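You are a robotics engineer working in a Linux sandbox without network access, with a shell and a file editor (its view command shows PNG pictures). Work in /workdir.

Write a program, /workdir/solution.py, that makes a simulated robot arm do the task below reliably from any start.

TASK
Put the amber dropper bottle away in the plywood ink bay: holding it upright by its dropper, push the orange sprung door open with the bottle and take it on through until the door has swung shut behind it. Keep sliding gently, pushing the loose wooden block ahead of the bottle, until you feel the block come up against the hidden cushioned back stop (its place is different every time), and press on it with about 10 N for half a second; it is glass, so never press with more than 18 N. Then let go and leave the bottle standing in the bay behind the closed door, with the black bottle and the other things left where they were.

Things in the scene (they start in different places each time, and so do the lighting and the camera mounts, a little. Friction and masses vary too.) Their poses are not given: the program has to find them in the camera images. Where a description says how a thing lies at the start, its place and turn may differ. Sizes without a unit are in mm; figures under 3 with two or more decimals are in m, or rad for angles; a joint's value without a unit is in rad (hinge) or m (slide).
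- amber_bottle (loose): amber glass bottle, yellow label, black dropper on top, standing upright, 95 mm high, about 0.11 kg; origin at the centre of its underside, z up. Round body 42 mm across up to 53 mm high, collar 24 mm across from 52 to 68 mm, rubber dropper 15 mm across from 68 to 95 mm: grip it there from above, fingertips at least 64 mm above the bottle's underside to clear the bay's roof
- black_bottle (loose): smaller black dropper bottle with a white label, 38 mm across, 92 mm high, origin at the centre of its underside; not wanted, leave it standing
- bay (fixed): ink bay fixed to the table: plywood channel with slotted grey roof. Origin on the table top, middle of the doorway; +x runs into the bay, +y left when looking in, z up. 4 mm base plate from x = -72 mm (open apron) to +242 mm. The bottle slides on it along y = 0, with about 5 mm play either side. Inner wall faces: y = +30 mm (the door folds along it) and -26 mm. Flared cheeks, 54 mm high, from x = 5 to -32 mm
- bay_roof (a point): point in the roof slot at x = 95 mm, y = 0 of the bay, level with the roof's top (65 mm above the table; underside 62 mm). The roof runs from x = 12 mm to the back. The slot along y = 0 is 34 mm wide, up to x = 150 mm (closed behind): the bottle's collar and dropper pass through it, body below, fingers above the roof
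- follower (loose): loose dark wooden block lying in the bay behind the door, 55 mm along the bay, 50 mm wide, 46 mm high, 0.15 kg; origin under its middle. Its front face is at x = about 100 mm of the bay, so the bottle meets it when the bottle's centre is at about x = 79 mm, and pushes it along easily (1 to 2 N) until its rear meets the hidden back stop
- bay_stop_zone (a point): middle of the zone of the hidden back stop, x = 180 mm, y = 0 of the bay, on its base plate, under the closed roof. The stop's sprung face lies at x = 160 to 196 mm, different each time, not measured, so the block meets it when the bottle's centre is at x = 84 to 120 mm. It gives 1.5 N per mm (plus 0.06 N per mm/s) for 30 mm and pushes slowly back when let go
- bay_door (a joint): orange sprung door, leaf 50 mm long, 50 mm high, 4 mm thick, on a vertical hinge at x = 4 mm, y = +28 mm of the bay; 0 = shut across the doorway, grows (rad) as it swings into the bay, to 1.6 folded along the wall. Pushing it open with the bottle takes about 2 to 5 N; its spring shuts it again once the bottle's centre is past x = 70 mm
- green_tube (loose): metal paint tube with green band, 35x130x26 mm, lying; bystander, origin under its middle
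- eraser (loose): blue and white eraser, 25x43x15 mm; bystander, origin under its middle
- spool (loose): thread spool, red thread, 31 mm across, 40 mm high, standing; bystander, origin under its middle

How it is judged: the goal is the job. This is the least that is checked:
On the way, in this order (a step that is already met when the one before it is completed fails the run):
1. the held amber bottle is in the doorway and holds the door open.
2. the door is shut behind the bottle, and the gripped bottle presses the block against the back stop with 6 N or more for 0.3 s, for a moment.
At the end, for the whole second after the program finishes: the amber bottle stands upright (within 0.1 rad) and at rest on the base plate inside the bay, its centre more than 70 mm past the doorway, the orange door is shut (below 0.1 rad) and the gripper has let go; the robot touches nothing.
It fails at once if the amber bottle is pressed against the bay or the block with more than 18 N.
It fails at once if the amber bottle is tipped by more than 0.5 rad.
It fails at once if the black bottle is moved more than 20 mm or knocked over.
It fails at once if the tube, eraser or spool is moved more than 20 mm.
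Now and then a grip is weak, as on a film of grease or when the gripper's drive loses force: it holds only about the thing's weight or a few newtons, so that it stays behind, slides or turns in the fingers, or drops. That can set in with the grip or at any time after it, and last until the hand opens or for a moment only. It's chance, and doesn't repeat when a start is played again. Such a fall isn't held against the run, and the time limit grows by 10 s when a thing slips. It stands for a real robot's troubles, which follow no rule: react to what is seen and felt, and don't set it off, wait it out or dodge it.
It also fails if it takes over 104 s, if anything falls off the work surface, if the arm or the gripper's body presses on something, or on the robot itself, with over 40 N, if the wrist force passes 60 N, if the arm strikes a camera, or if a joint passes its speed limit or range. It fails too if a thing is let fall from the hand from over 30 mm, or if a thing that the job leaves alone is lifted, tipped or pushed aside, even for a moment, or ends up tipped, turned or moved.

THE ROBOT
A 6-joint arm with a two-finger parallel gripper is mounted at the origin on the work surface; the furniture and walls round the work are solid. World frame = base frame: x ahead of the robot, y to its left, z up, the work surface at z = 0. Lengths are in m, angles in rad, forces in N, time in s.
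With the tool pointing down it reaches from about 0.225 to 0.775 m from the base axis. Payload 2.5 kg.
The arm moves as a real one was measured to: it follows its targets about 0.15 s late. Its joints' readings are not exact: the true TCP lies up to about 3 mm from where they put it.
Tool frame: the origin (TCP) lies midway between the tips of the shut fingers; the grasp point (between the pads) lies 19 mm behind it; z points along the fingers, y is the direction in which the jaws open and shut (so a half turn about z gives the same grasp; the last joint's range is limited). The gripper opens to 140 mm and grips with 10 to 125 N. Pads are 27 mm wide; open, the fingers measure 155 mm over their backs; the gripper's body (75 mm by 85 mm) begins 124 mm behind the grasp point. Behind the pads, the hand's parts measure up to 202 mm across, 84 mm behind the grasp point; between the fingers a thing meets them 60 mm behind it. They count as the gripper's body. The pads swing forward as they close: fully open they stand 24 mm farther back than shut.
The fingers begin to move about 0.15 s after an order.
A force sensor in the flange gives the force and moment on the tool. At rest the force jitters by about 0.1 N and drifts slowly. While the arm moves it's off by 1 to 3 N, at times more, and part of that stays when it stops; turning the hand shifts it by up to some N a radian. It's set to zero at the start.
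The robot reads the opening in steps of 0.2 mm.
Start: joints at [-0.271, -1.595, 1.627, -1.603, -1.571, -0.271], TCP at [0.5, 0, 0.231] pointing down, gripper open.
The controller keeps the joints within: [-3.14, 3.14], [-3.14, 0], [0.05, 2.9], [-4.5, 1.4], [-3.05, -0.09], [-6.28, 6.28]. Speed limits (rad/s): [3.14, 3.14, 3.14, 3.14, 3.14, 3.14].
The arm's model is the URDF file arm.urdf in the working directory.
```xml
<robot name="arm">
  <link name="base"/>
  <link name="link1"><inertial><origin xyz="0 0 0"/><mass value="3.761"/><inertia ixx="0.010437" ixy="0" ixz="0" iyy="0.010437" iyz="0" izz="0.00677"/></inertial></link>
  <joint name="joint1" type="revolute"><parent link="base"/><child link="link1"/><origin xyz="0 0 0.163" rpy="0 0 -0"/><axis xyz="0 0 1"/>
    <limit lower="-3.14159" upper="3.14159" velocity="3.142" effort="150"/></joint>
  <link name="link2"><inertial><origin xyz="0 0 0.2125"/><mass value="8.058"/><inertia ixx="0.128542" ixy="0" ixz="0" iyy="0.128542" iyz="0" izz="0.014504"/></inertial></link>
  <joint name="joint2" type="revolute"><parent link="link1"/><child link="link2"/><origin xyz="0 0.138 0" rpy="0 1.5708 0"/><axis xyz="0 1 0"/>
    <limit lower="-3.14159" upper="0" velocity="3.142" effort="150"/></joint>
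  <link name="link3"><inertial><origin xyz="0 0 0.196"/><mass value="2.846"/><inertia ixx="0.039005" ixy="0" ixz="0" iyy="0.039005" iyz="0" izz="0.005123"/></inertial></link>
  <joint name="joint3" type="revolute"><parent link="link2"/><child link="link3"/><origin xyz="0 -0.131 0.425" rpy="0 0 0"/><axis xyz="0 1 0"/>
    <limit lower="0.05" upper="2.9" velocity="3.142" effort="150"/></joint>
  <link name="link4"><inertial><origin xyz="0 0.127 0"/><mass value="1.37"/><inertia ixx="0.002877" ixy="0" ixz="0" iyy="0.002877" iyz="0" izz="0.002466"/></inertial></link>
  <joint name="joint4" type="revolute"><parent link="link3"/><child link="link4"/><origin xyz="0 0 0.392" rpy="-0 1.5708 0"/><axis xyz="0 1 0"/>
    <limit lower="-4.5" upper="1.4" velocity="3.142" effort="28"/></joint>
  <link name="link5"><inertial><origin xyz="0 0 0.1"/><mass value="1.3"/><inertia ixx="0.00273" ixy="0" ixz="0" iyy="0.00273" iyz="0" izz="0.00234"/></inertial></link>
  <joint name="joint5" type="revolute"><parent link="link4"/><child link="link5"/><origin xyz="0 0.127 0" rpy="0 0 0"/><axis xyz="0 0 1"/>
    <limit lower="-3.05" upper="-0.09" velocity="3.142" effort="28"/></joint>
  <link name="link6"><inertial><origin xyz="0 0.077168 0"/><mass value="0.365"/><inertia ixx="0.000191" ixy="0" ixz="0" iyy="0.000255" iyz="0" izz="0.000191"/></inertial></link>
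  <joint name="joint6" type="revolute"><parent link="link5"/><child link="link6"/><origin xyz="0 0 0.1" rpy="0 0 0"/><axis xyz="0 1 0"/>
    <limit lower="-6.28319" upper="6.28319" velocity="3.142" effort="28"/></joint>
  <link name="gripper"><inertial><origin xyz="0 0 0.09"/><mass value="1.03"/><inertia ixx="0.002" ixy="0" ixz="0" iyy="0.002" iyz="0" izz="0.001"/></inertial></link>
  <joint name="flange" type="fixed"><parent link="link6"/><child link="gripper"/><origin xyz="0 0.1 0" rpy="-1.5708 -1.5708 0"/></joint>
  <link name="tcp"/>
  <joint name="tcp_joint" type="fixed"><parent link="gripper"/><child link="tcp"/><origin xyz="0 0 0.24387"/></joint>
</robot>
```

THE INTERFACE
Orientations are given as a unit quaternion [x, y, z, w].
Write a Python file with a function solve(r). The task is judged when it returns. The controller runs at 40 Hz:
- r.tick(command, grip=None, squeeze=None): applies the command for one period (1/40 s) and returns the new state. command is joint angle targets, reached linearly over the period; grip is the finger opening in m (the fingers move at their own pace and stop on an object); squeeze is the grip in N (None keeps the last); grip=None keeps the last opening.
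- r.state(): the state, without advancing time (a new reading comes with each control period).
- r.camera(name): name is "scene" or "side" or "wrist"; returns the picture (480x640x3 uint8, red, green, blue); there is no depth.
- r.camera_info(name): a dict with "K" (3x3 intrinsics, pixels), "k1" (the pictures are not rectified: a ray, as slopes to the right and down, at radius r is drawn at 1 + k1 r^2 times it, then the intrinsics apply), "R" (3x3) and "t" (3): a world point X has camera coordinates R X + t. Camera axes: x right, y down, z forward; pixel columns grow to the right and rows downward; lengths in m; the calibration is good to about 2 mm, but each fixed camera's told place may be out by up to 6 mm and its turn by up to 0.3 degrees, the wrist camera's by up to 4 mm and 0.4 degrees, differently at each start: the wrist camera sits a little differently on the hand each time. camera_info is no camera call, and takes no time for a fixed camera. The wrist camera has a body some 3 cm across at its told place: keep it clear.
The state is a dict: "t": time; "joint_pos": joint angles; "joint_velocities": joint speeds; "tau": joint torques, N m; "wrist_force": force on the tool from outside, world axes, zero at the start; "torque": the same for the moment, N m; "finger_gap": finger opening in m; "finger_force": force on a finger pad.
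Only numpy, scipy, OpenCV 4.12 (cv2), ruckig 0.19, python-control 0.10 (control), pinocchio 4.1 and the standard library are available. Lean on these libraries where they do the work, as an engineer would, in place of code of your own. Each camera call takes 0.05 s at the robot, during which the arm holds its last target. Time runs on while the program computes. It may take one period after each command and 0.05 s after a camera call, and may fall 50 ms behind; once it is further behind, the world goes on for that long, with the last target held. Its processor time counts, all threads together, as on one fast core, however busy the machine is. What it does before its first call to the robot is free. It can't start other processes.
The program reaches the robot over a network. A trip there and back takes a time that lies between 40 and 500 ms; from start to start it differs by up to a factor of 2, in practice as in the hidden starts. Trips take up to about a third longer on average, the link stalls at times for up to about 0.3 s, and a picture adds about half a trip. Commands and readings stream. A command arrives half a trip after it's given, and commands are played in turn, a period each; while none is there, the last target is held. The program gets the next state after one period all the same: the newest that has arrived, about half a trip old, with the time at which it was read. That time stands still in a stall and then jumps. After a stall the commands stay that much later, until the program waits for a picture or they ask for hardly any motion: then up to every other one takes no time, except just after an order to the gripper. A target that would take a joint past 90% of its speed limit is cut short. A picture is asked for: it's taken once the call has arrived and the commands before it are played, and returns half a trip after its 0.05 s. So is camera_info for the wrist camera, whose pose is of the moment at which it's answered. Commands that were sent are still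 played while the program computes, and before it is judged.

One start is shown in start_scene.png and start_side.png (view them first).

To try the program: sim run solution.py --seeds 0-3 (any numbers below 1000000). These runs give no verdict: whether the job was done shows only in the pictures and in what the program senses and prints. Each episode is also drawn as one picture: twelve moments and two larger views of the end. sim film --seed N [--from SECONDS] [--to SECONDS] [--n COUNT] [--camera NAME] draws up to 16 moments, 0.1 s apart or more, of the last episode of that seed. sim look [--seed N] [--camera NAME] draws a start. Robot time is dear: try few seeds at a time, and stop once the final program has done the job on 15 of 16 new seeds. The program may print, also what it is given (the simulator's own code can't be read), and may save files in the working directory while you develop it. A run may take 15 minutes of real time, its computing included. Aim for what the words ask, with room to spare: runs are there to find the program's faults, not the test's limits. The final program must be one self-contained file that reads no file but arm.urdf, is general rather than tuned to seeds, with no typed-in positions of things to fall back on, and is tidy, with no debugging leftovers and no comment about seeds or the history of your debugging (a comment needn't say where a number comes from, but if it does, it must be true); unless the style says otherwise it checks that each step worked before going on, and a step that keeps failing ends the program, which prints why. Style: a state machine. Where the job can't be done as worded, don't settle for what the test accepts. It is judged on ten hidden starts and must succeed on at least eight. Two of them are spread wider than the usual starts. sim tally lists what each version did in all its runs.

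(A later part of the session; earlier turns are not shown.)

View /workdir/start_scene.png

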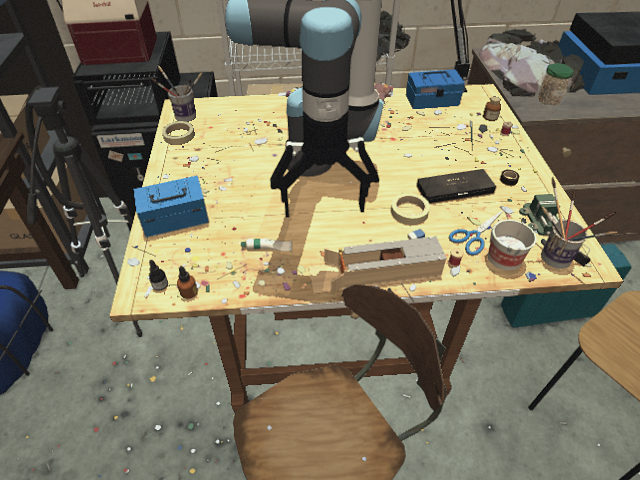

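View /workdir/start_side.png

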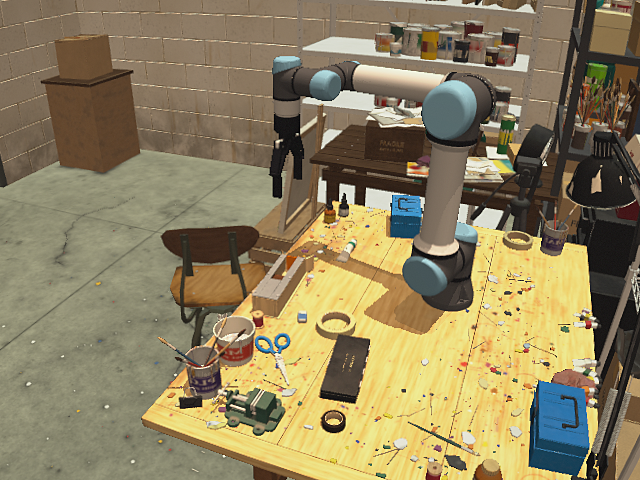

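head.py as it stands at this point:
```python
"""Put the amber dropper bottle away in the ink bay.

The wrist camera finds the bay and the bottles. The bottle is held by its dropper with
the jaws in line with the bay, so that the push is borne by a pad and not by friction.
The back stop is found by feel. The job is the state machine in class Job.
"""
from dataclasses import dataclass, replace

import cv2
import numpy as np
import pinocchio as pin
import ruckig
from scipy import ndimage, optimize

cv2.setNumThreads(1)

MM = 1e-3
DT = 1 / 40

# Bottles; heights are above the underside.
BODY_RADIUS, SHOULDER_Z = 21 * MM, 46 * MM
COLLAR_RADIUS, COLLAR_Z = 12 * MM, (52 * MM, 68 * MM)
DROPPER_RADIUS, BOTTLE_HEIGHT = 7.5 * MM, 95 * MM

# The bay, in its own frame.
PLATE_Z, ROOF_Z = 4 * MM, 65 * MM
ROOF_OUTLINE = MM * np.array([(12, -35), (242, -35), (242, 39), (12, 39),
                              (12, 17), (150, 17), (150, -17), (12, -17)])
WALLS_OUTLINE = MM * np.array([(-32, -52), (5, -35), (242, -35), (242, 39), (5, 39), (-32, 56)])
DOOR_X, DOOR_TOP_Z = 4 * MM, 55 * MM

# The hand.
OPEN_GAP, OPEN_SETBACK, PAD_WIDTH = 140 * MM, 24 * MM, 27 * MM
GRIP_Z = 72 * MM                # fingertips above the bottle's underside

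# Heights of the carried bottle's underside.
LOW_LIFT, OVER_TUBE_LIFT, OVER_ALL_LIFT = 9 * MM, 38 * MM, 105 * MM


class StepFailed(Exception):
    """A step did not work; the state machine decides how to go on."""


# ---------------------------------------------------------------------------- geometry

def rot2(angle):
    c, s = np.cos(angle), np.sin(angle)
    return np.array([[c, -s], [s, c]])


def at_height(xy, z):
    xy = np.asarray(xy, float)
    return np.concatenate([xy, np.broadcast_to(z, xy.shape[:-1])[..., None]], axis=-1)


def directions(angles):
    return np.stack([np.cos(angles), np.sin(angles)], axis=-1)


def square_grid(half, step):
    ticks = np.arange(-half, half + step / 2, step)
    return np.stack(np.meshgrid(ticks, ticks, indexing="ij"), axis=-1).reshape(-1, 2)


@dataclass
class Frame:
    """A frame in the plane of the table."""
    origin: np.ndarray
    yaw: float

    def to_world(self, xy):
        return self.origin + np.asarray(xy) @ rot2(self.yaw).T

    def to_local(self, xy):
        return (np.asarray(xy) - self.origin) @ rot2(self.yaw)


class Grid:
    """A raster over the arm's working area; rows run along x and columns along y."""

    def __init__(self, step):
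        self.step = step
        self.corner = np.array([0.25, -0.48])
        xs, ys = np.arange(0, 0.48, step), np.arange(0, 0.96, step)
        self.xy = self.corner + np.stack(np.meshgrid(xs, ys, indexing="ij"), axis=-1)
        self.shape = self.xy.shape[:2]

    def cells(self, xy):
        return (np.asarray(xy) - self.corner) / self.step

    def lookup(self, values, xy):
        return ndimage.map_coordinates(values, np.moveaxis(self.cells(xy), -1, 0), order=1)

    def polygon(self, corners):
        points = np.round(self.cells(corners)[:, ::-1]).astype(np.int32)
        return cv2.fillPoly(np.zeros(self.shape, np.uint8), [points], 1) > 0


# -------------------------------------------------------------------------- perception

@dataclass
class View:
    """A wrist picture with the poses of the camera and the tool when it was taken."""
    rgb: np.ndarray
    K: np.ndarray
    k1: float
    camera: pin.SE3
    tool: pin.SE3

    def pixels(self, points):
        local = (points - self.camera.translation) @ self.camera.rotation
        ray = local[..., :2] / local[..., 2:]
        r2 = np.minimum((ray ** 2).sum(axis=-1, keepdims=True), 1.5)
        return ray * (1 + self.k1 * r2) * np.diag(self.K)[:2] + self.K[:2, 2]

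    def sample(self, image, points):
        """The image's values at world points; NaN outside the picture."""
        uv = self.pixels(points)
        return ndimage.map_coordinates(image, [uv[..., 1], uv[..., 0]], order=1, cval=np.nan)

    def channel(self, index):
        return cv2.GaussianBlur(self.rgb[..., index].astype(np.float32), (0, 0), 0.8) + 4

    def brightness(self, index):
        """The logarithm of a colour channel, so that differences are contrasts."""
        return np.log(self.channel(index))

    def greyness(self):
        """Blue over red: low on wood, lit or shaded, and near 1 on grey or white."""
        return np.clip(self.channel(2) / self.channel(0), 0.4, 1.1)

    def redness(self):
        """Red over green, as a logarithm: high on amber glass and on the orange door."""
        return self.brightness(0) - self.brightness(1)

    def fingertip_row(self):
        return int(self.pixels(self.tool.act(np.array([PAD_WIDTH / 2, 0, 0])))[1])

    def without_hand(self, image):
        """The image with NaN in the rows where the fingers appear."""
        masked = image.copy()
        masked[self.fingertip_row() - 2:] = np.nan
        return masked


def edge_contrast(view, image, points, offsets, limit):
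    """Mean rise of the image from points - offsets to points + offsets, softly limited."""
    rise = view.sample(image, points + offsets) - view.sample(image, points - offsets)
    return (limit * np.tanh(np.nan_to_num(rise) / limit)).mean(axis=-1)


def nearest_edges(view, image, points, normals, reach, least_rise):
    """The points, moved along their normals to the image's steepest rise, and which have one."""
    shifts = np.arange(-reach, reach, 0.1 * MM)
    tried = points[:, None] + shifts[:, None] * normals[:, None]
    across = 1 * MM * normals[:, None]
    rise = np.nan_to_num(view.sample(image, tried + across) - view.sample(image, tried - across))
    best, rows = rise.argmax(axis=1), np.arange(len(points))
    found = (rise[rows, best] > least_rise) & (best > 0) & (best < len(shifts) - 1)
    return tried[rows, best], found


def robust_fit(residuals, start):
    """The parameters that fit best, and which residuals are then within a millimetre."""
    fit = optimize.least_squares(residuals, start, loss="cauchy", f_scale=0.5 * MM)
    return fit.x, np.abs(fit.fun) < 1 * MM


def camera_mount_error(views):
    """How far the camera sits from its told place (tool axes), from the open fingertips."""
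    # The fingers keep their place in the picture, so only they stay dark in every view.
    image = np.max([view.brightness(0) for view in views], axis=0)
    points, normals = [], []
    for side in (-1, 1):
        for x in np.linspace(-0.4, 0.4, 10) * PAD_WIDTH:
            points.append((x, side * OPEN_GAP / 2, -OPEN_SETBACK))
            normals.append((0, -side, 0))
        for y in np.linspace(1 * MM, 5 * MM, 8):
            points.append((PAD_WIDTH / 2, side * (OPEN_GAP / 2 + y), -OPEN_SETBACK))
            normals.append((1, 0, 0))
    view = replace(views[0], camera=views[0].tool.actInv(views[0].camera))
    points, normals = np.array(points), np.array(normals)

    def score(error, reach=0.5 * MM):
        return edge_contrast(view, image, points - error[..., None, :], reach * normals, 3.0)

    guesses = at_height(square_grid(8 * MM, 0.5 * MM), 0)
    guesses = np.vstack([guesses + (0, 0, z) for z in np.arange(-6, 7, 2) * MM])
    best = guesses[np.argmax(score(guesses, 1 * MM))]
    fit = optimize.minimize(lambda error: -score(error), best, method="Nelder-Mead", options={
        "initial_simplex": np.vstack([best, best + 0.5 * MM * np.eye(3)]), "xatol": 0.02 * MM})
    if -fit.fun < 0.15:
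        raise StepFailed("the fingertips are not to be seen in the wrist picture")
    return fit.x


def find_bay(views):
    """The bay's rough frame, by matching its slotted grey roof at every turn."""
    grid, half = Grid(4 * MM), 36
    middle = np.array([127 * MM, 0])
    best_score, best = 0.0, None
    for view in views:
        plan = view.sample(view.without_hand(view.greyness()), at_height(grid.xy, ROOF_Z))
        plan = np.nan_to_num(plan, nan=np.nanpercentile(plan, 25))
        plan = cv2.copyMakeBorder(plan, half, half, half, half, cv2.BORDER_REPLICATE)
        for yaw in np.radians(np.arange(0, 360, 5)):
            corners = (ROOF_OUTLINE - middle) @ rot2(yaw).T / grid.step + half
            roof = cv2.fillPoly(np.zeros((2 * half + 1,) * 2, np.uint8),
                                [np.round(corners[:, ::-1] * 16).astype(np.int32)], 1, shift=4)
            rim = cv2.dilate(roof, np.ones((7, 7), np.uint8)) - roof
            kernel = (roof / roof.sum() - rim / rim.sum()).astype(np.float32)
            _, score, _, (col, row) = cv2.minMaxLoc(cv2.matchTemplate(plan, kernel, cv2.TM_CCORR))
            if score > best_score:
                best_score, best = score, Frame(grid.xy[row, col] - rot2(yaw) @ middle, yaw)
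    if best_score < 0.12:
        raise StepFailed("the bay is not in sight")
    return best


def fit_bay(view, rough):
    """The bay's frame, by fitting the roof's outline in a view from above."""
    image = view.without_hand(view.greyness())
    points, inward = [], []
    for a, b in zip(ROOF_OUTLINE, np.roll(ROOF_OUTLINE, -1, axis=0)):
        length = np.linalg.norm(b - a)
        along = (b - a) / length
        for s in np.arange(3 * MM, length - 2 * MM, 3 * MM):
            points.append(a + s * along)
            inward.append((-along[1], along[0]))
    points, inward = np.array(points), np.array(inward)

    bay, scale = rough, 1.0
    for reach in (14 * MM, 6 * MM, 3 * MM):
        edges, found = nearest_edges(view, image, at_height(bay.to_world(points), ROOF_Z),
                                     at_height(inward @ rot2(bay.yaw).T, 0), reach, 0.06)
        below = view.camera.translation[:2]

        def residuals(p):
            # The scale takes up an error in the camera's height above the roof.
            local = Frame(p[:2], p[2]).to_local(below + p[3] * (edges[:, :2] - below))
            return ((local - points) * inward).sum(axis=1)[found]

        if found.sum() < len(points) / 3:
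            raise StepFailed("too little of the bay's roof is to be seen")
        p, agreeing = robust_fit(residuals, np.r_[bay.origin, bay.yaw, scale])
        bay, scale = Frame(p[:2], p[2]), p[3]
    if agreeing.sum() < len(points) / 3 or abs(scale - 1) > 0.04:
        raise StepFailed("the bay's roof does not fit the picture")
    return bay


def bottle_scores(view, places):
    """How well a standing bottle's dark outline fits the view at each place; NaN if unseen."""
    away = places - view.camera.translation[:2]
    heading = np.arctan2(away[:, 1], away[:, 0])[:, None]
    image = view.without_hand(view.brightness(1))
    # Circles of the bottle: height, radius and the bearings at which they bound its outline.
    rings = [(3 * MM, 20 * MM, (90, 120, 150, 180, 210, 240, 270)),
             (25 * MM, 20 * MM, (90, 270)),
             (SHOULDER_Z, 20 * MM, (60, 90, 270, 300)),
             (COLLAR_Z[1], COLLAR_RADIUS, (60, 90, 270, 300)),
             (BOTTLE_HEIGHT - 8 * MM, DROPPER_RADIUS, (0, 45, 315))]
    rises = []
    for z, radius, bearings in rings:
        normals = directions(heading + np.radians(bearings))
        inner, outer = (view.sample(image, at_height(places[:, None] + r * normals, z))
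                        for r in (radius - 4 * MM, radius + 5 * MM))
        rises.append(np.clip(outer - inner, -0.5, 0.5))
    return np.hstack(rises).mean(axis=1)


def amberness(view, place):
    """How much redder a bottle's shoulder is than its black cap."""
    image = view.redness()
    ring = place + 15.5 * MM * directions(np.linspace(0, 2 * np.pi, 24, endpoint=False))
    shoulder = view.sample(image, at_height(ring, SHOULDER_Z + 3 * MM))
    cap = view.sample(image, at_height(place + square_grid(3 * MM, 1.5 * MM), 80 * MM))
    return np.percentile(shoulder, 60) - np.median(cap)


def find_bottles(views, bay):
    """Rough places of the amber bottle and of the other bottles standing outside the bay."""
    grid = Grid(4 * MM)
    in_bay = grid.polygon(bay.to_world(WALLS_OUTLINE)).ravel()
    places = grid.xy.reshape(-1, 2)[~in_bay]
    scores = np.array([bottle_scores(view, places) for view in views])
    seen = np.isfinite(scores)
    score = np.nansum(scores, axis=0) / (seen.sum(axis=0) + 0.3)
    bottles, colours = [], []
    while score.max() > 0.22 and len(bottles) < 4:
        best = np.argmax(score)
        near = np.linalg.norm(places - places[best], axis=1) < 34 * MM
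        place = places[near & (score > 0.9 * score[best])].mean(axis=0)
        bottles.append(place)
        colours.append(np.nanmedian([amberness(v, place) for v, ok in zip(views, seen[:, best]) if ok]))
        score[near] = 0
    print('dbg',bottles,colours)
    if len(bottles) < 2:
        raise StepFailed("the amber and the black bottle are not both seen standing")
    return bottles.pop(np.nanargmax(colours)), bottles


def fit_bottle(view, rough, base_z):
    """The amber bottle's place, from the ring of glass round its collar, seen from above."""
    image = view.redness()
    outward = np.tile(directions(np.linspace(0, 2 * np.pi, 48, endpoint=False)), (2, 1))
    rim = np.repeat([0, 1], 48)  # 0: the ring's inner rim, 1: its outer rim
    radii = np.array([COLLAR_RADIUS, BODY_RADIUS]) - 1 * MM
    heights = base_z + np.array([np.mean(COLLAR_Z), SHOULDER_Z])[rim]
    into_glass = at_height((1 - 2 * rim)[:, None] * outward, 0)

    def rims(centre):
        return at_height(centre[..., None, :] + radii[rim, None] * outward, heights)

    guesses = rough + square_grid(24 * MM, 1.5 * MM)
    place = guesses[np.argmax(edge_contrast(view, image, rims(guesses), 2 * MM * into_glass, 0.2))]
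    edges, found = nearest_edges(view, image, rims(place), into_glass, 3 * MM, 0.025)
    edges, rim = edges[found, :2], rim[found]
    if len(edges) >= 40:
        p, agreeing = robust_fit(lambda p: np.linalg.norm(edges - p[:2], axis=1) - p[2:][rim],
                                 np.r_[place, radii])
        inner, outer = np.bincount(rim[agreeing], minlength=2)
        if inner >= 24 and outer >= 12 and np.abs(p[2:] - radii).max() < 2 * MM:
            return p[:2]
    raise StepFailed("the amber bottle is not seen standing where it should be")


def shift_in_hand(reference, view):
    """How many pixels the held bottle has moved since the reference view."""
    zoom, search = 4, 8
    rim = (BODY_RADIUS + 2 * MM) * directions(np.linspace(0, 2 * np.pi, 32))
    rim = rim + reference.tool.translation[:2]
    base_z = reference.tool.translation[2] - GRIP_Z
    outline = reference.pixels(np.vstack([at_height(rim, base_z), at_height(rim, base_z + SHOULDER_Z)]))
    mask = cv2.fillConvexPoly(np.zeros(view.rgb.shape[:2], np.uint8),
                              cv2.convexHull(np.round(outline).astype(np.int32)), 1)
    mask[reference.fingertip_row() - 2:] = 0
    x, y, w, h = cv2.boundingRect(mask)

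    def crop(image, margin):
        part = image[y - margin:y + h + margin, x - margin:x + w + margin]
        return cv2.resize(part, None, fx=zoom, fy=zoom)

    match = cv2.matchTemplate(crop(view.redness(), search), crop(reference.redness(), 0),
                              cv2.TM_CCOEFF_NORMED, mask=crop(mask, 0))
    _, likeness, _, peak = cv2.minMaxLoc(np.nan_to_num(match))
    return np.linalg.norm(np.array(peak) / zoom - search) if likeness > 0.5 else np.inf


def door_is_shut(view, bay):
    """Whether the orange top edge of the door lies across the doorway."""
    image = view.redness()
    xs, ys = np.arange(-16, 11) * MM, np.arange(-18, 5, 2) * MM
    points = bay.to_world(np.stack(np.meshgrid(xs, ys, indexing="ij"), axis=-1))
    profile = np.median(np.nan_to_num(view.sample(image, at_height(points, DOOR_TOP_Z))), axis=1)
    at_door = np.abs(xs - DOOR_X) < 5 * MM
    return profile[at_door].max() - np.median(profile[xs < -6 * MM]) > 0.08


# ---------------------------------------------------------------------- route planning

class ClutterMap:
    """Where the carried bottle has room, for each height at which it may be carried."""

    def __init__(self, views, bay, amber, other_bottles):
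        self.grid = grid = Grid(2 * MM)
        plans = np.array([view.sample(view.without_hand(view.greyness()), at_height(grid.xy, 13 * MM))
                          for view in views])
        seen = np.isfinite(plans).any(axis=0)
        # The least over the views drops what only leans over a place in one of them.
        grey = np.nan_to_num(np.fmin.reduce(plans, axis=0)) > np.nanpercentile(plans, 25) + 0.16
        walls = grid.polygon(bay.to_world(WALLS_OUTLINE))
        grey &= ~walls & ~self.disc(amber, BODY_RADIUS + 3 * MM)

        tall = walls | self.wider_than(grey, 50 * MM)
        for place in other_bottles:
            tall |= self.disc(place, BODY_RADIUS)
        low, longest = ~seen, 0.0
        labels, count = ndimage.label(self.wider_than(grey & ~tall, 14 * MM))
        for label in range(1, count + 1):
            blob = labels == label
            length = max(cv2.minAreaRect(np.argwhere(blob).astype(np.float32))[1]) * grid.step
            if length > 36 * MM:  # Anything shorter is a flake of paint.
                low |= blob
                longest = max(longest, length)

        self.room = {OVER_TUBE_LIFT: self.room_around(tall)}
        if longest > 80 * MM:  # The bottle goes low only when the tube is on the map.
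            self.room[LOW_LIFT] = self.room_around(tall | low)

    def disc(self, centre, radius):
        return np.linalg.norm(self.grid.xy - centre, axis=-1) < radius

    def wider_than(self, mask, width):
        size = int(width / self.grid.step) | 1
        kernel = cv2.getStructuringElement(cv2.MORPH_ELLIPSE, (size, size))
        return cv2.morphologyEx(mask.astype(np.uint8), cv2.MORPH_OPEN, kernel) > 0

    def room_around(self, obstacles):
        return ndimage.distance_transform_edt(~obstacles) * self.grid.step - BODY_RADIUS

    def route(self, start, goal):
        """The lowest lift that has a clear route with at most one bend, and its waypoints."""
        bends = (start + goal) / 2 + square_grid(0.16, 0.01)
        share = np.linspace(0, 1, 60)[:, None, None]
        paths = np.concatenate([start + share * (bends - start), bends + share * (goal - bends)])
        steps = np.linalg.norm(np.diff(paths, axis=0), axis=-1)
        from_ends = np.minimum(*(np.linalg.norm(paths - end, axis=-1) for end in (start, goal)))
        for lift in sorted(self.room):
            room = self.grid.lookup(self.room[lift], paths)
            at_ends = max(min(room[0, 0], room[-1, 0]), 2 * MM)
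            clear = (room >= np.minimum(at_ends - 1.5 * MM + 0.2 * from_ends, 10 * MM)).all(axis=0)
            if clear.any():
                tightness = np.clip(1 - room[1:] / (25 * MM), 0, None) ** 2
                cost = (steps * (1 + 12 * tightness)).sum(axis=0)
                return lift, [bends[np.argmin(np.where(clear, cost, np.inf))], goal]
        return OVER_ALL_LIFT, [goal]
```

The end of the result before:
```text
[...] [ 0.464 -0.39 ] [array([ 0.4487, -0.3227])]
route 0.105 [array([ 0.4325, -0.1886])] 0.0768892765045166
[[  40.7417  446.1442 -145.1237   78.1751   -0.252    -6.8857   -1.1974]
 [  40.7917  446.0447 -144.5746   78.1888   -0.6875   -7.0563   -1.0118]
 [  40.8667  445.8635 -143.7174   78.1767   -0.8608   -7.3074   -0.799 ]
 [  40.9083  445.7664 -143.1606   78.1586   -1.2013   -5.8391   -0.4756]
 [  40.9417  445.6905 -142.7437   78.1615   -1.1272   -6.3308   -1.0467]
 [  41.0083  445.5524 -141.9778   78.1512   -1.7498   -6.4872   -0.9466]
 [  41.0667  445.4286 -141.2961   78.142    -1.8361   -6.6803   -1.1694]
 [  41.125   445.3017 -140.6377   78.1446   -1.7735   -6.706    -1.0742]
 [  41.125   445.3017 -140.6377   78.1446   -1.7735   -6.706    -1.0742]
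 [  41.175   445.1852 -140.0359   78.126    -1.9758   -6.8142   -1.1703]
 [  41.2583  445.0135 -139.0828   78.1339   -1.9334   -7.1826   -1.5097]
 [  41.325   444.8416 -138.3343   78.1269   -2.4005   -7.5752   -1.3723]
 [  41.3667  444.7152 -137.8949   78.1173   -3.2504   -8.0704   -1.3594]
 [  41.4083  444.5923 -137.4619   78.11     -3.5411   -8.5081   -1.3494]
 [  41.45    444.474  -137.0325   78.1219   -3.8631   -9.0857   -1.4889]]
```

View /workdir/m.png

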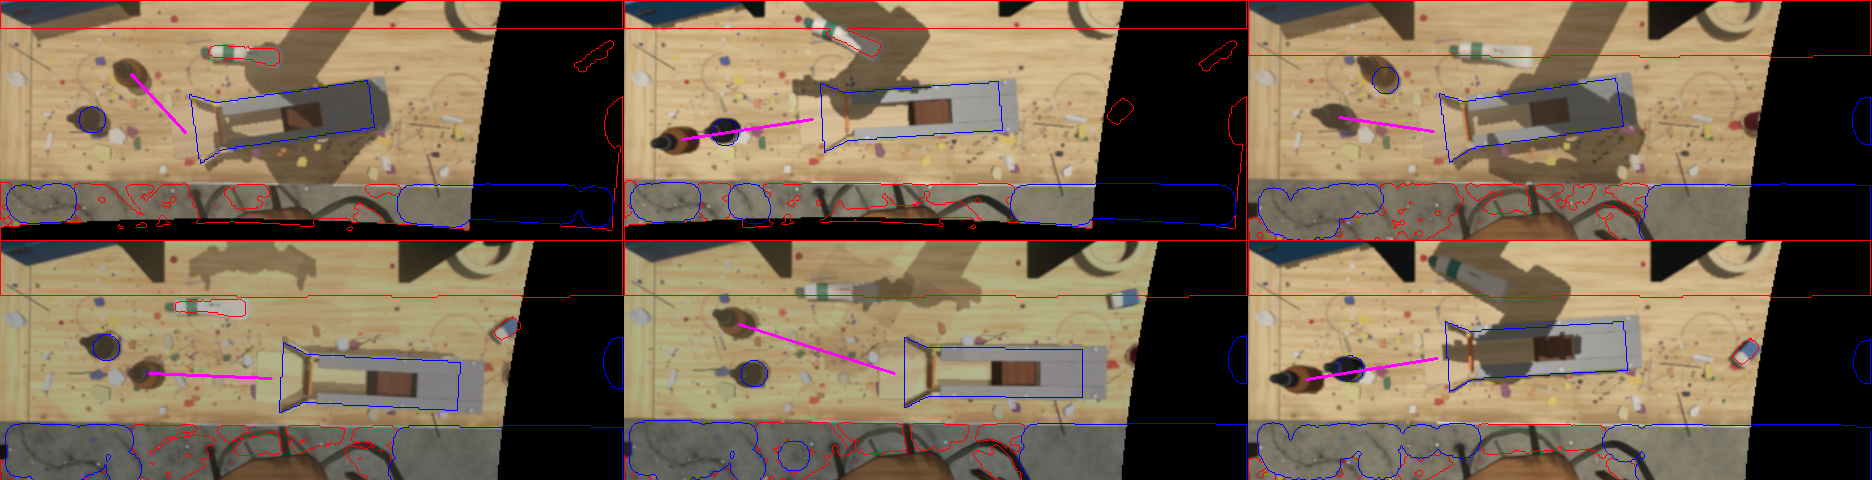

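```bash
cd /workdir; python3 - <<'E'
s=open('head.py').read()
s=s.replace("    print('dbg',bottles,colours)\n","")
i=s.index('# Bottles; heights'); j=s.index('class StepFailed')
s=s[:i]+'''# The amber bottle; heights are above its underside.
BODY_RADIUS, SHOULDER_Z = 21 * MM, 46 * MM
COLLAR_RADIUS, COLLAR_Z = 12 * MM, (52 * MM, 68 * MM)
DROPPER_RADIUS, BOTTLE_HEIGHT = 7.5 * MM, 95 * MM

# The bay, in its own frame.
PLATE_Z, ROOF_Z = 4 * MM, 65 * MM
APRON_EDGE_X, APRON_HALF_WIDTH = -72 * MM, 43 * MM
DOOR_X, DOOR_TOP_Z = 4 * MM, 55 * MM
ROOF_OUTLINE = MM * np.array([(12, -35), (242, -35), (242, 39), (12, 39),
                              (12, 17), (150, 17), (150, -17), (12, -17)])
WALLS_OUTLINE = MM * np.array([(-32, -50), (5, -35), (242, -35), (242, 39), (5, 39),
                               (-32, 54), (-32, 46), (2, 30), (2, -26), (-32, -42)])
STOP_STIFFNESS = 1.5 / MM

# Stations of the bottle's centre along the bay.
BEFORE_DOOR_X = -48 * MM
NO_RETURN_X = 50 * MM           # farther in, the door's tip catches behind the bottle
PAST_DOOR_X = 75 * MM
STOP_RANGE_X = (78 * MM, 138 * MM)

# The hand.
OPEN_GAP, OPEN_SETBACK, PAD_WIDTH = 140 * MM, 24 * MM, 27 * MM
READY_GAP = 36 * MM
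GRIP_Z = 72 * MM                # fingertips above the bottle's underside
SQUEEZE = 80.0

# Heights of the carried bottle's underside.
LOW_LIFT, OVER_TUBE_LIFT, OVER_ALL_LIFT = 9 * MM, 38 * MM, 105 * MM
SLIDE_LIFT = PLATE_Z + 1.5 * MM

# Where the tool is held for the overview of the table and for close looks.
SURVEY_X, SURVEY_YS, SURVEY_Z = 0.32, (0.10, -0.12, -0.30), 0.30
LOOK_Z = 0.15

PRESS_FORCE, PRESS_TIME = 10.0, 0.5
JAM_FORCE = 12.0
MAX_FAILURES = 4                # of any one step


'''+s[j:]
i=s.index("        low, longest = ~seen"); j=s.index("    def disc(self")
s=s[:i]+'''        green = np.fmax.reduce([
            view.sample(view.brightness(1) - np.maximum(view.brightness(0), view.brightness(2)),
                        at_height(grid.xy, 20 * MM)) for view in views]) > 0.1
        low, tube_seen = ~seen, False
        labels, count = ndimage.label(self.wider_than(grey & ~tall, 14 * MM))
        for label in range(1, count + 1):
            centre, size, angle = cv2.minAreaRect(grid.xy[labels == label].astype(np.float32) / MM)
            if max(size) > 36:  # Anything shorter is a flake of paint.
                # The box is lengthened for a thin end, such as the tube's cap.
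                size = np.add(size, (36, 8) if size[0] > size[1] else (8, 36))
                box = grid.polygon(cv2.boxPoints((centre, tuple(size), angle)) * MM)
                low |= box
                tube_seen |= max(size) > 100 and (green & box).sum() > 15

        self.room = {LOW_LIFT: self.room_around(tall | low), OVER_TUBE_LIFT: self.room_around(tall)}
        # The bottle goes low only when the tube is on the map.
        self.lifts = [LOW_LIFT, OVER_TUBE_LIFT] if tube_seen else [OVER_TUBE_LIFT]

    def is_free(self, place):
        return self.grid.lookup(self.room[LOW_LIFT], [place])[0] > 3 * MM

'''+s[j:]
s=s.replace("for lift in sorted(self.room):","for lift in self.lifts:")
s=s.replace('''                cost = (steps * (1 + 12 * tightness)).sum(axis=0)
                return lift, [bends[np.argmin(np.where(clear, cost, np.inf))], goal]
''','''                cost = np.where(clear, (steps * (1 + 12 * tightness)).sum(axis=0), np.inf)
                straight = cost[len(bends) // 2] < 1.05 * cost.min()
                return lift, [goal] if straight else [bends[np.argmin(cost)], goal]
''')
s=s.replace("from dataclasses import dataclass, replace\n","from collections import Counter, deque\nfrom dataclasses import dataclass, replace\nfrom enum import Enum, auto\n")
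s+='''

# ----------------------------------------------------------------------------- the arm

class Arm:
    """Moves the tool, pointing down, through poses (x, y, z, yaw) and reads the senses."""

    def __init__(self, robot):
        self.model = pin.buildModelFromUrdf("arm.urdf")
        self.data = self.model.createData()
        self.tcp = self.model.getFrameId("tcp")
        self.robot = robot
        self.state = robot.state()
        self.forces = deque([self.state["wrist_force"]], maxlen=3)
        self.q = np.array(self.state["joint_pos"])
        tool = self.forward(self.q)
        self.target = np.r_[tool.translation, np.arctan2(tool.rotation[1, 0], tool.rotation[0, 0])]
        self.lens = robot.camera_info("wrist")
        self.mount = tool.actInv(pin.SE3(np.array(self.lens["R"]), np.array(self.lens["t"])).inverse())

    def forward(self, q):
        pin.framesForwardKinematics(self.model, self.data, np.asarray(q))
        return self.data.oMf[self.tcp].copy()

    def inverse(self, pose):
        rotation = pin.rpy.rpyToMatrix(np.pi, 0, pose[3])
        q = self.q
        for _ in range(20):
            tool = self.forward(q)
            error = np.r_[pose[:3] - tool.translation, pin.log3(rotation @ tool.rotation.T)]
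            if np.abs(error).max() < 1e-6:
                return q
            jacobian = pin.computeFrameJacobian(self.model, self.data, q, self.tcp,
                                                pin.LOCAL_WORLD_ALIGNED)
            q = q + np.linalg.solve(jacobian, error)
        raise StepFailed("a pose is out of reach")

    @property
    def position(self):
        return self.forward(self.state["joint_pos"]).translation

    @property
    def force(self):
        return np.mean(self.forces, axis=0)

    @property
    def gap(self):
        return self.state["finger_gap"]

    def tick(self, pose=None, **gripper):
        if pose is not None:
            self.q, self.target = self.inverse(pose), pose
        self.state = self.robot.tick(self.q, **gripper)
        self.forces.append(self.state["wrist_force"])

    def hold(self, seconds, guard=lambda: None):
        """Keep still; returns the mean force over that time."""
        readings = []
        for _ in range(round(seconds / DT)):
            self.tick()
            guard()
            readings.append(self.state["wrist_force"])
        return np.mean(readings, axis=0)

    def wait_for(self, condition, seconds):
        for _ in range(round(seconds / DT)):
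            self.tick()
            if condition():
                return True
        return False

    def settle(self):
        self.wait_for(lambda: np.linalg.norm(self.position - self.target[:3]) < 0.3 * MM
                      and np.abs(self.state["joint_velocities"]).max() < 0.006, 1.2)

    def move(self, xy=None, z=None, yaw=None, speed=0.3, guard=lambda: None):
        """A smooth straight move; what is not given is kept."""
        start, goal = self.target, self.target.copy()
        for index, value in ((slice(0, 2), xy), (2, z), (3, yaw)):
            if value is not None:
                goal[index] = value
        length = max(np.linalg.norm((goal - start)[:3]), 0.25 * abs(goal[3] - start[3]))
        if length < 0.01 * MM:
            return
        plan, path = ruckig.InputParameter(1), ruckig.Trajectory(1)
        plan.target_position = [length]
        plan.max_velocity, plan.max_acceleration, plan.max_jerk = [speed], [4 * speed], [25 * speed]
        ruckig.Ruckig(1).calculate(plan, path)
        for t in np.arange(DT, path.duration + DT, DT):
            self.tick(start + (goal - start) * path.at_time(min(t, path.duration))[0][0] / length)
            guard()

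    def creep(self, goal, speed, lead, stop):
        """Feel the way to a point until stop() is true; returns whether it was.

        The target never runs more than `lead` ahead of the last position heard of, which
        bounds the force on contact however late the readings are.
        """
        start, origin = self.target, self.position
        length = np.linalg.norm(goal - start[:3])
        along = (goal - start[:3]) / max(length, 1e-9)
        sent = 0.0
        for _ in range(round(40 / DT)):
            if sent >= length:
                return self.wait_for(stop, 0.5)
            done = (self.position - origin) @ along
            sent = max(sent, min(sent + speed() * DT, done + lead, length))
            self.tick(start + np.r_[sent * along, 0])
            if stop():
                return True
        raise StepFailed("the arm makes no headway")

    def open_fingers(self, gap):
        self.tick(grip=gap)
        if not self.wait_for(lambda: abs(self.gap - gap) < 2 * MM, 3.0):
            raise StepFailed("the fingers do not open")

    def look(self):
        self.settle()
        rgb = self.robot.camera("wrist")
        self.tick()
        tool = self.forward(self.state["joint_pos"])
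        return View(rgb, np.array(self.lens["K"]), self.lens["k1"], tool * self.mount, tool)

    def look_down_on(self, xy, yaw):
        offset = pin.rpy.rpyToMatrix(np.pi, 0, yaw) @ self.mount.translation
        self.move(xy - offset[:2], LOOK_Z, yaw)
        return self.look()


# ------------------------------------------------------------------- the state machine

class State(Enum):
    SURVEY = auto()
    MEASURE_BAY = auto()
    LOCATE_BOTTLE = auto()
    GRASP = auto()
    CARRY = auto()
    PASS_DOOR = auto()
    SEEK_STOP = auto()
    PRESS = auto()
    RELEASE = auto()
    VERIFY = auto()
    RECOVER = auto()
    DONE = auto()


class Job:
    """Each state is the method of the same name: it returns the next state or raises StepFailed."""

    def __init__(self, robot):
        self.arm = Arm(robot)
        self.failures = Counter()
        self.bay = None
        self.clutter = None
        self.bottle = None              # where it was last known to stand
        self.trail = []                 # the places it has been carried through since
        self.grip_gap = None            # the opening and the view just after gripping
        self.grip_view = None
        self.free_force = np.zeros(3)   # the force reading with nothing touched

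    def run(self):
        state = State.SURVEY
        while state is not State.DONE:
            try:
                state = getattr(self, state.name.lower())()
            except StepFailed as failure:
                self.failures[state] += 1
                print(f"{self.arm.state['t']:.1f} s: {state.name} failed: {failure}")
                if self.failures[state] >= MAX_FAILURES:
                    print(f"Giving up: {state.name} keeps failing.")
                    return
                state = self.after_failure(state)
        print(f"Done after {self.arm.state['t']:.1f} s.")

    def after_failure(self, state):
        if state in (State.SURVEY, State.MEASURE_BAY):
            return State.SURVEY
        if state is State.LOCATE_BOTTLE:
            return State.LOCATE_BOTTLE if self.is_inside(self.bottle) else State.SURVEY
        if state is State.VERIFY:
            return State.VERIFY
        return State.RECOVER

    # What is known and felt

    @property
    def hand_yaw(self):
        """The turn of the hand, nearest to none, that puts the jaws in line with the bay."""
        return self.bay.yaw % np.pi - np.pi / 2

    @property
    def depth(self):
        """How far along the bay the hand is."""
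        return self.bay.to_local(self.arm.position[:2])[0]

    @property
    def load(self):
        return self.arm.force - self.free_force

    def push(self, force):
        """The part of a force reading that resists going into the bay."""
        return (self.free_force - force)[:2] @ directions(self.bay.yaw)

    def depth_on_plate(self, place):
        """How far a place lies within the base plate's edge; negative off the plate."""
        x, y = self.bay.to_local(place)
        return min(x - APRON_EDGE_X, APRON_HALF_WIDTH - abs(y), ROOF_OUTLINE[:, 0].max() - x)

    def floor_z(self, place):
        return PLATE_Z if self.depth_on_plate(place) > 0 else 0.0

    def is_inside(self, place):
        return self.depth_on_plate(place) > 0 and self.bay.to_local(place)[0] > NO_RETURN_X

    def can_stand_at(self, place):
        on_plate = self.depth_on_plate(place)
        return on_plate > BODY_RADIUS or (on_plate < -BODY_RADIUS and self.clutter.is_free(place))

    def zero_force(self):
        self.arm.settle()
        self.free_force = self.arm.hold(0.25)

    def check_grip(self):
        if abs(self.arm.gap - self.grip_gap) > 1.5 * MM or self.arm.state["finger_force"] < SQUEEZE / 2:
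            raise StepFailed("the grip has given way")

    def check_untouched(self):
        if np.linalg.norm(self.load) > 6:
            raise StepFailed("something is in the way")

    def check_carrying(self):
        self.check_grip()
        self.check_untouched()

    def check_not_slipped(self):
        view = self.arm.look()
        self.check_grip()
        if shift_in_hand(self.grip_view, view) > 1.8:
            raise StepFailed("the bottle has slipped in the fingers")

    # Moves with the bottle

    def lower_to(self, lift):
        """Lower the bottle gently; returns whether it touched down on the way."""
        arm = self.arm
        self.zero_force()
        goal = np.r_[arm.target[:2], GRIP_Z + lift]
        while arm.target[2] > goal[2] + 0.01 * MM:
            arm.creep(goal, lambda: 2.5 * MM, 0.6 * MM, lambda: self.load[2] > 1.0)
            if arm.hold(0.25)[2] - self.free_force[2] > 0.8:
                return True
        return False

    def slide_to(self, x, top_speed, guard, until=lambda: False):
        """Slide along the bay, the slower the more it resists; returns whether until() came true."""
        arm = self.arm

        def speed():
            return top_speed * max(1 - np.linalg.norm(self.load) / JAM_FORCE, 0.25)

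        def stop():
            if np.linalg.norm(self.load) > JAM_FORCE:
                self.ease_off(np.sign(x - self.depth) * 3 * MM)
                raise StepFailed("the bottle jams in the bay")
            guard()
            return until()

        goal = np.r_[self.bay.to_world((x, 0)), arm.target[2]]
        return arm.creep(goal, speed, 0.5 * top_speed + 1.5 * MM, stop)

    def ease_off(self, distance):
        """Draw back along the bay from where the hand is."""
        x, y = self.depth - distance, self.bay.to_local(self.arm.target[:2])[1]
        self.arm.move(self.bay.to_world((x, y)), speed=25 * MM)

    def unload_stop(self):
        """Draw back until the stop no longer pushes, staying clear of the door."""
        relaxed = max(self.push(self.arm.force), 0) / STOP_STIFFNESS + 2 * MM
        self.ease_off(np.clip(self.depth - PAST_DOOR_X, 0, relaxed))

    def let_go(self):
        arm = self.arm
        self.bottle = arm.target[:2].copy()
        arm.open_fingers(READY_GAP)
        arm.move(z=max(LOOK_Z, arm.target[2]), speed=0.1)

    # States

    def survey(self):
        arm = self.arm
        arm.tick(grip=OPEN_GAP)
        arm.move(z=max(LOOK_Z, arm.target[2]))
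        views = []
        for y in SURVEY_YS:
            # A repeated survey looks from other places.
            arm.move((SURVEY_X + 15 * MM * self.failures.total(), y), SURVEY_Z, 0.0, speed=0.35)
            views.append(arm.look())
        arm.mount.translation += camera_mount_error(views)
        views = [replace(view, camera=view.tool * arm.mount) for view in views]
        self.bay = find_bay(views)
        self.bottle, others = find_bottles(views, self.bay)
        self.clutter = ClutterMap(views, self.bay, self.bottle, others)
        return State.MEASURE_BAY

    def measure_bay(self):
        """Measure the bay's axis from straight above each end of the slide.

        The bottle is measured the same way with the hand turned the same, so that what is
        left of the camera's error cancels.
        """
        self.arm.tick(grip=READY_GAP)
        bay, axis = self.bay, []
        for x in (130 * MM, 0.0):
            bay = fit_bay(self.arm.look_down_on(bay.to_world((x, 0)), self.hand_yaw), bay)
            axis.append(bay.to_world((x, 0)))
        dx, dy = axis[0] - axis[1]
        if abs(np.hypot(dx, dy) - 130 * MM) > 4 * MM:
            raise StepFailed("the two views of the bay disagree")
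        self.bay = Frame(axis[1], np.arctan2(dy, dx))
        return State.LOCATE_BOTTLE

    def locate_bottle(self):
        for _ in range(3):
            aim = self.bottle
            self.bottle = fit_bottle(self.arm.look_down_on(aim, self.hand_yaw), aim, self.floor_z(aim))
            if np.linalg.norm(self.bottle - aim) < 8 * MM:
                return State.GRASP
        raise StepFailed("the bottle does not stand still")

    def grasp(self):
        arm = self.arm
        self.trail = [self.bottle]
        arm.move(self.bottle)
        self.zero_force()
        arm.move(z=self.floor_z(self.bottle) + GRIP_Z, speed=0.07, guard=self.check_untouched)
        self.zero_force()
        arm.tick(grip=0.0, squeeze=SQUEEZE)
        if not arm.wait_for(lambda: arm.state["finger_force"] > 0.8 * SQUEEZE, 2.0):
            raise StepFailed("the grip does not take hold")
        arm.hold(0.2)
        self.grip_gap = arm.gap
        if not 0.5 * DROPPER_RADIUS < self.grip_gap < 2.3 * DROPPER_RADIUS:
            raise StepFailed("the dropper is not between the fingers")
        if self.is_inside(self.bottle):
            arm.move(z=GRIP_Z + SLIDE_LIFT, speed=0.01, guard=self.check_grip)
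            arm.move(self.bay.to_world((self.depth, 0)), speed=0.01, guard=self.check_carrying)
            return State.SEEK_STOP
        self.grip_view = arm.look()
        return State.CARRY

    def carry(self):
        """Carry the bottle to the apron, as low as the clutter allows, with looks on the way."""
        arm = self.arm
        goal = self.bay.to_world((BEFORE_DOOR_X, 0))
        if self.depth_on_plate(self.bottle) > 0:
            lift, waypoints = LOW_LIFT, [goal]
        else:
            lift, waypoints = self.clutter.route(self.bottle, goal)
        for z in sorted({LOW_LIFT, lift}):
            arm.move(z=GRIP_Z + z, speed=0.05, guard=self.check_grip)
            self.check_not_slipped()
        self.free_force = arm.force
        for waypoint in waypoints:
            leg = waypoint - arm.target[:2]
            length = np.linalg.norm(leg)
            stops = [waypoint - leg * left / length for left in np.arange(0.06, length - 0.02, 0.09)]
            for stop in stops[::-1] + [waypoint]:
                arm.move(stop, speed=0.04 if stop is goal else 0.06, guard=self.check_carrying)
                self.trail.append(stop)
                self.check_not_slipped()
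        if lift > LOW_LIFT:
            arm.move(z=GRIP_Z + LOW_LIFT + 3 * MM, speed=0.05, guard=self.check_carrying)
            self.check_not_slipped()
        if self.lower_to(SLIDE_LIFT):
            raise StepFailed("the bottle hangs too low in the fingers")
        self.check_not_slipped()
        return State.PASS_DOOR

    def pass_door(self):
        self.zero_force()
        for x in (PAST_DOOR_X, PAST_DOOR_X + 5 * MM):
            self.slide_to(x, 14 * MM, self.check_grip)
            if door_is_shut(self.arm.look(), self.bay):
                return State.SEEK_STOP
        raise StepFailed("the door has not shut behind the bottle")

    def seek_stop(self):
        self.zero_force()
        if not self.slide_to(STOP_RANGE_X[1], 7 * MM, self.check_grip,
                             until=lambda: self.push(self.arm.force) > 5.0):
            raise StepFailed("no back stop is felt")
        return State.PRESS

    def press(self):
        """Close in on the force in steps sized by the stop's stiffness, then hold it."""
        arm = self.arm

        def guard():
            self.check_grip()
            if np.linalg.norm(self.load) > PRESS_FORCE + 4:
                raise StepFailed("the force is too high")

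        for _ in range(12):
            arm.hold(0.45, guard)
            force = self.push(arm.hold(0.2, guard))
            if abs(force - PRESS_FORCE) < 0.8:
                force = self.push(arm.hold(PRESS_TIME, guard))
                if abs(force - PRESS_FORCE) < 1.5 and self.depth > STOP_RANGE_X[0]:
                    print(f"Pressed with {force:.1f} N, {self.depth / MM:.0f} mm into the bay.")
                    return State.RELEASE
            if self.depth > STOP_RANGE_X[1]:
                break
            step = np.clip((PRESS_FORCE - force) / STOP_STIFFNESS, -3 * MM, 3 * MM)
            arm.move(arm.target[:2] + step * directions(self.bay.yaw), speed=12 * MM, guard=guard)
        raise StepFailed("the force against the back stop does not settle")

    def release(self):
        self.unload_stop()
        self.lower_to(PLATE_Z - 0.5 * MM)
        self.let_go()
        return State.VERIFY

    def verify(self):
        view = self.arm.look_down_on(self.bottle, self.hand_yaw)
        self.bottle = fit_bottle(view, self.bottle, PLATE_Z)
        x, y = self.bay.to_local(self.bottle)
        if x < PAST_DOOR_X - 3 * MM or abs(y) > 8 * MM:
            raise StepFailed("the bottle does not stand behind the door")
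        if not door_is_shut(view, self.bay):
            raise StepFailed("the door is not shut")
        print(f"The bottle stands {x / MM:.0f} mm into the bay, behind the shut door.")
        return State.DONE

    def recover(self):
        """Stand the bottle somewhere safe and let go of it, to take a fresh grip."""
        arm = self.arm
        arm.settle()
        place = arm.target[:2]
        jammed = False
        if 0.5 * DROPPER_RADIUS < arm.gap < READY_GAP - 4 * MM and self.failures[State.RECOVER] < 2:
            if self.is_inside(place) and self.depth > PAST_DOOR_X - 2 * MM:
                self.unload_stop()
            elif self.is_inside(place):
                self.slide_to(PAST_DOOR_X, 10 * MM, lambda: None)
            elif self.depth_on_plate(place) > 0 and self.depth > BEFORE_DOOR_X + 5 * MM:
                self.slide_to(BEFORE_DOOR_X, 20 * MM, lambda: None)
                jammed = True
            else:
                while self.trail and not self.can_stand_at(arm.target[:2]):
                    arm.move(self.trail.pop(), speed=0.05)
            floor = self.floor_z(arm.target[:2])
            # The bottle may hang lower than it did, by up to the length of dropper gripped.
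            arm.move(z=min(arm.target[2], floor + BOTTLE_HEIGHT), speed=0.05)
            self.lower_to(floor)
        self.let_go()
        return State.MEASURE_BAY if jammed else State.LOCATE_BOTTLE


def solve(r):
    Job(r).run()
'''
s=s.replace("jammed","backed_out")
open('solution.py','w').write(s)
E
cat solution.py rec.py > dev.py; sim run dev.py --seeds 14; sim run dev.py --seeds 2-3
```

```text
seed 14: ran (61.53 s, 0.7 s of it while the program computed)
  peaks (forces smoothed over 0.04 s; joint_speed as a share of its limit): {'wrist_N': 9.82, 'joint_speed': 0.34}
  printed:
    Pressed with 9.7 N, 124 mm into the bay.
    The bottle stands 115 mm into the bay, behind the shut door.
    Done after 60.0 s.
    data/r002.pkl
seed 14 drawn, picture: /workdir/pics/film_13_14.png
1 run
seed 2: ran (72.1 s, 0.69 s of it while the program computed)
  peaks (forces smoothed over 0.04 s; joint_speed as a share of its limit): {'wrist_N': 9.06, 'joint_speed': 0.34}
  printed:
    18.2 s: CARRY failed: the grip has given way
    Pressed with 9.2 N, 114 mm into the bay.
    The bottle stands 106 mm into the bay, behind the shut door.
    Done after 70.6 s.
    data/r003.pkl
seed 3: ran (68.73 s, 0.71 s of it while the program computed)
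  peaks (forces smoothed over 0.04 s; joint_speed as a share of its limit): {'wrist_N': 9.67, 'joint_speed': 0.33}
  printed:
    Pressed with 9.7 N, 102 mm into the bay.
    The bottle stands 94 mm into the bay, behind the shut door.
    Done after 67.2 s.
    data/r004.pkl
seed 2 drawn, picture: /workdir/pics/film_15_2.png
seed 3 drawn, picture: /workdir/pics/film_15_3.png
2 run
```

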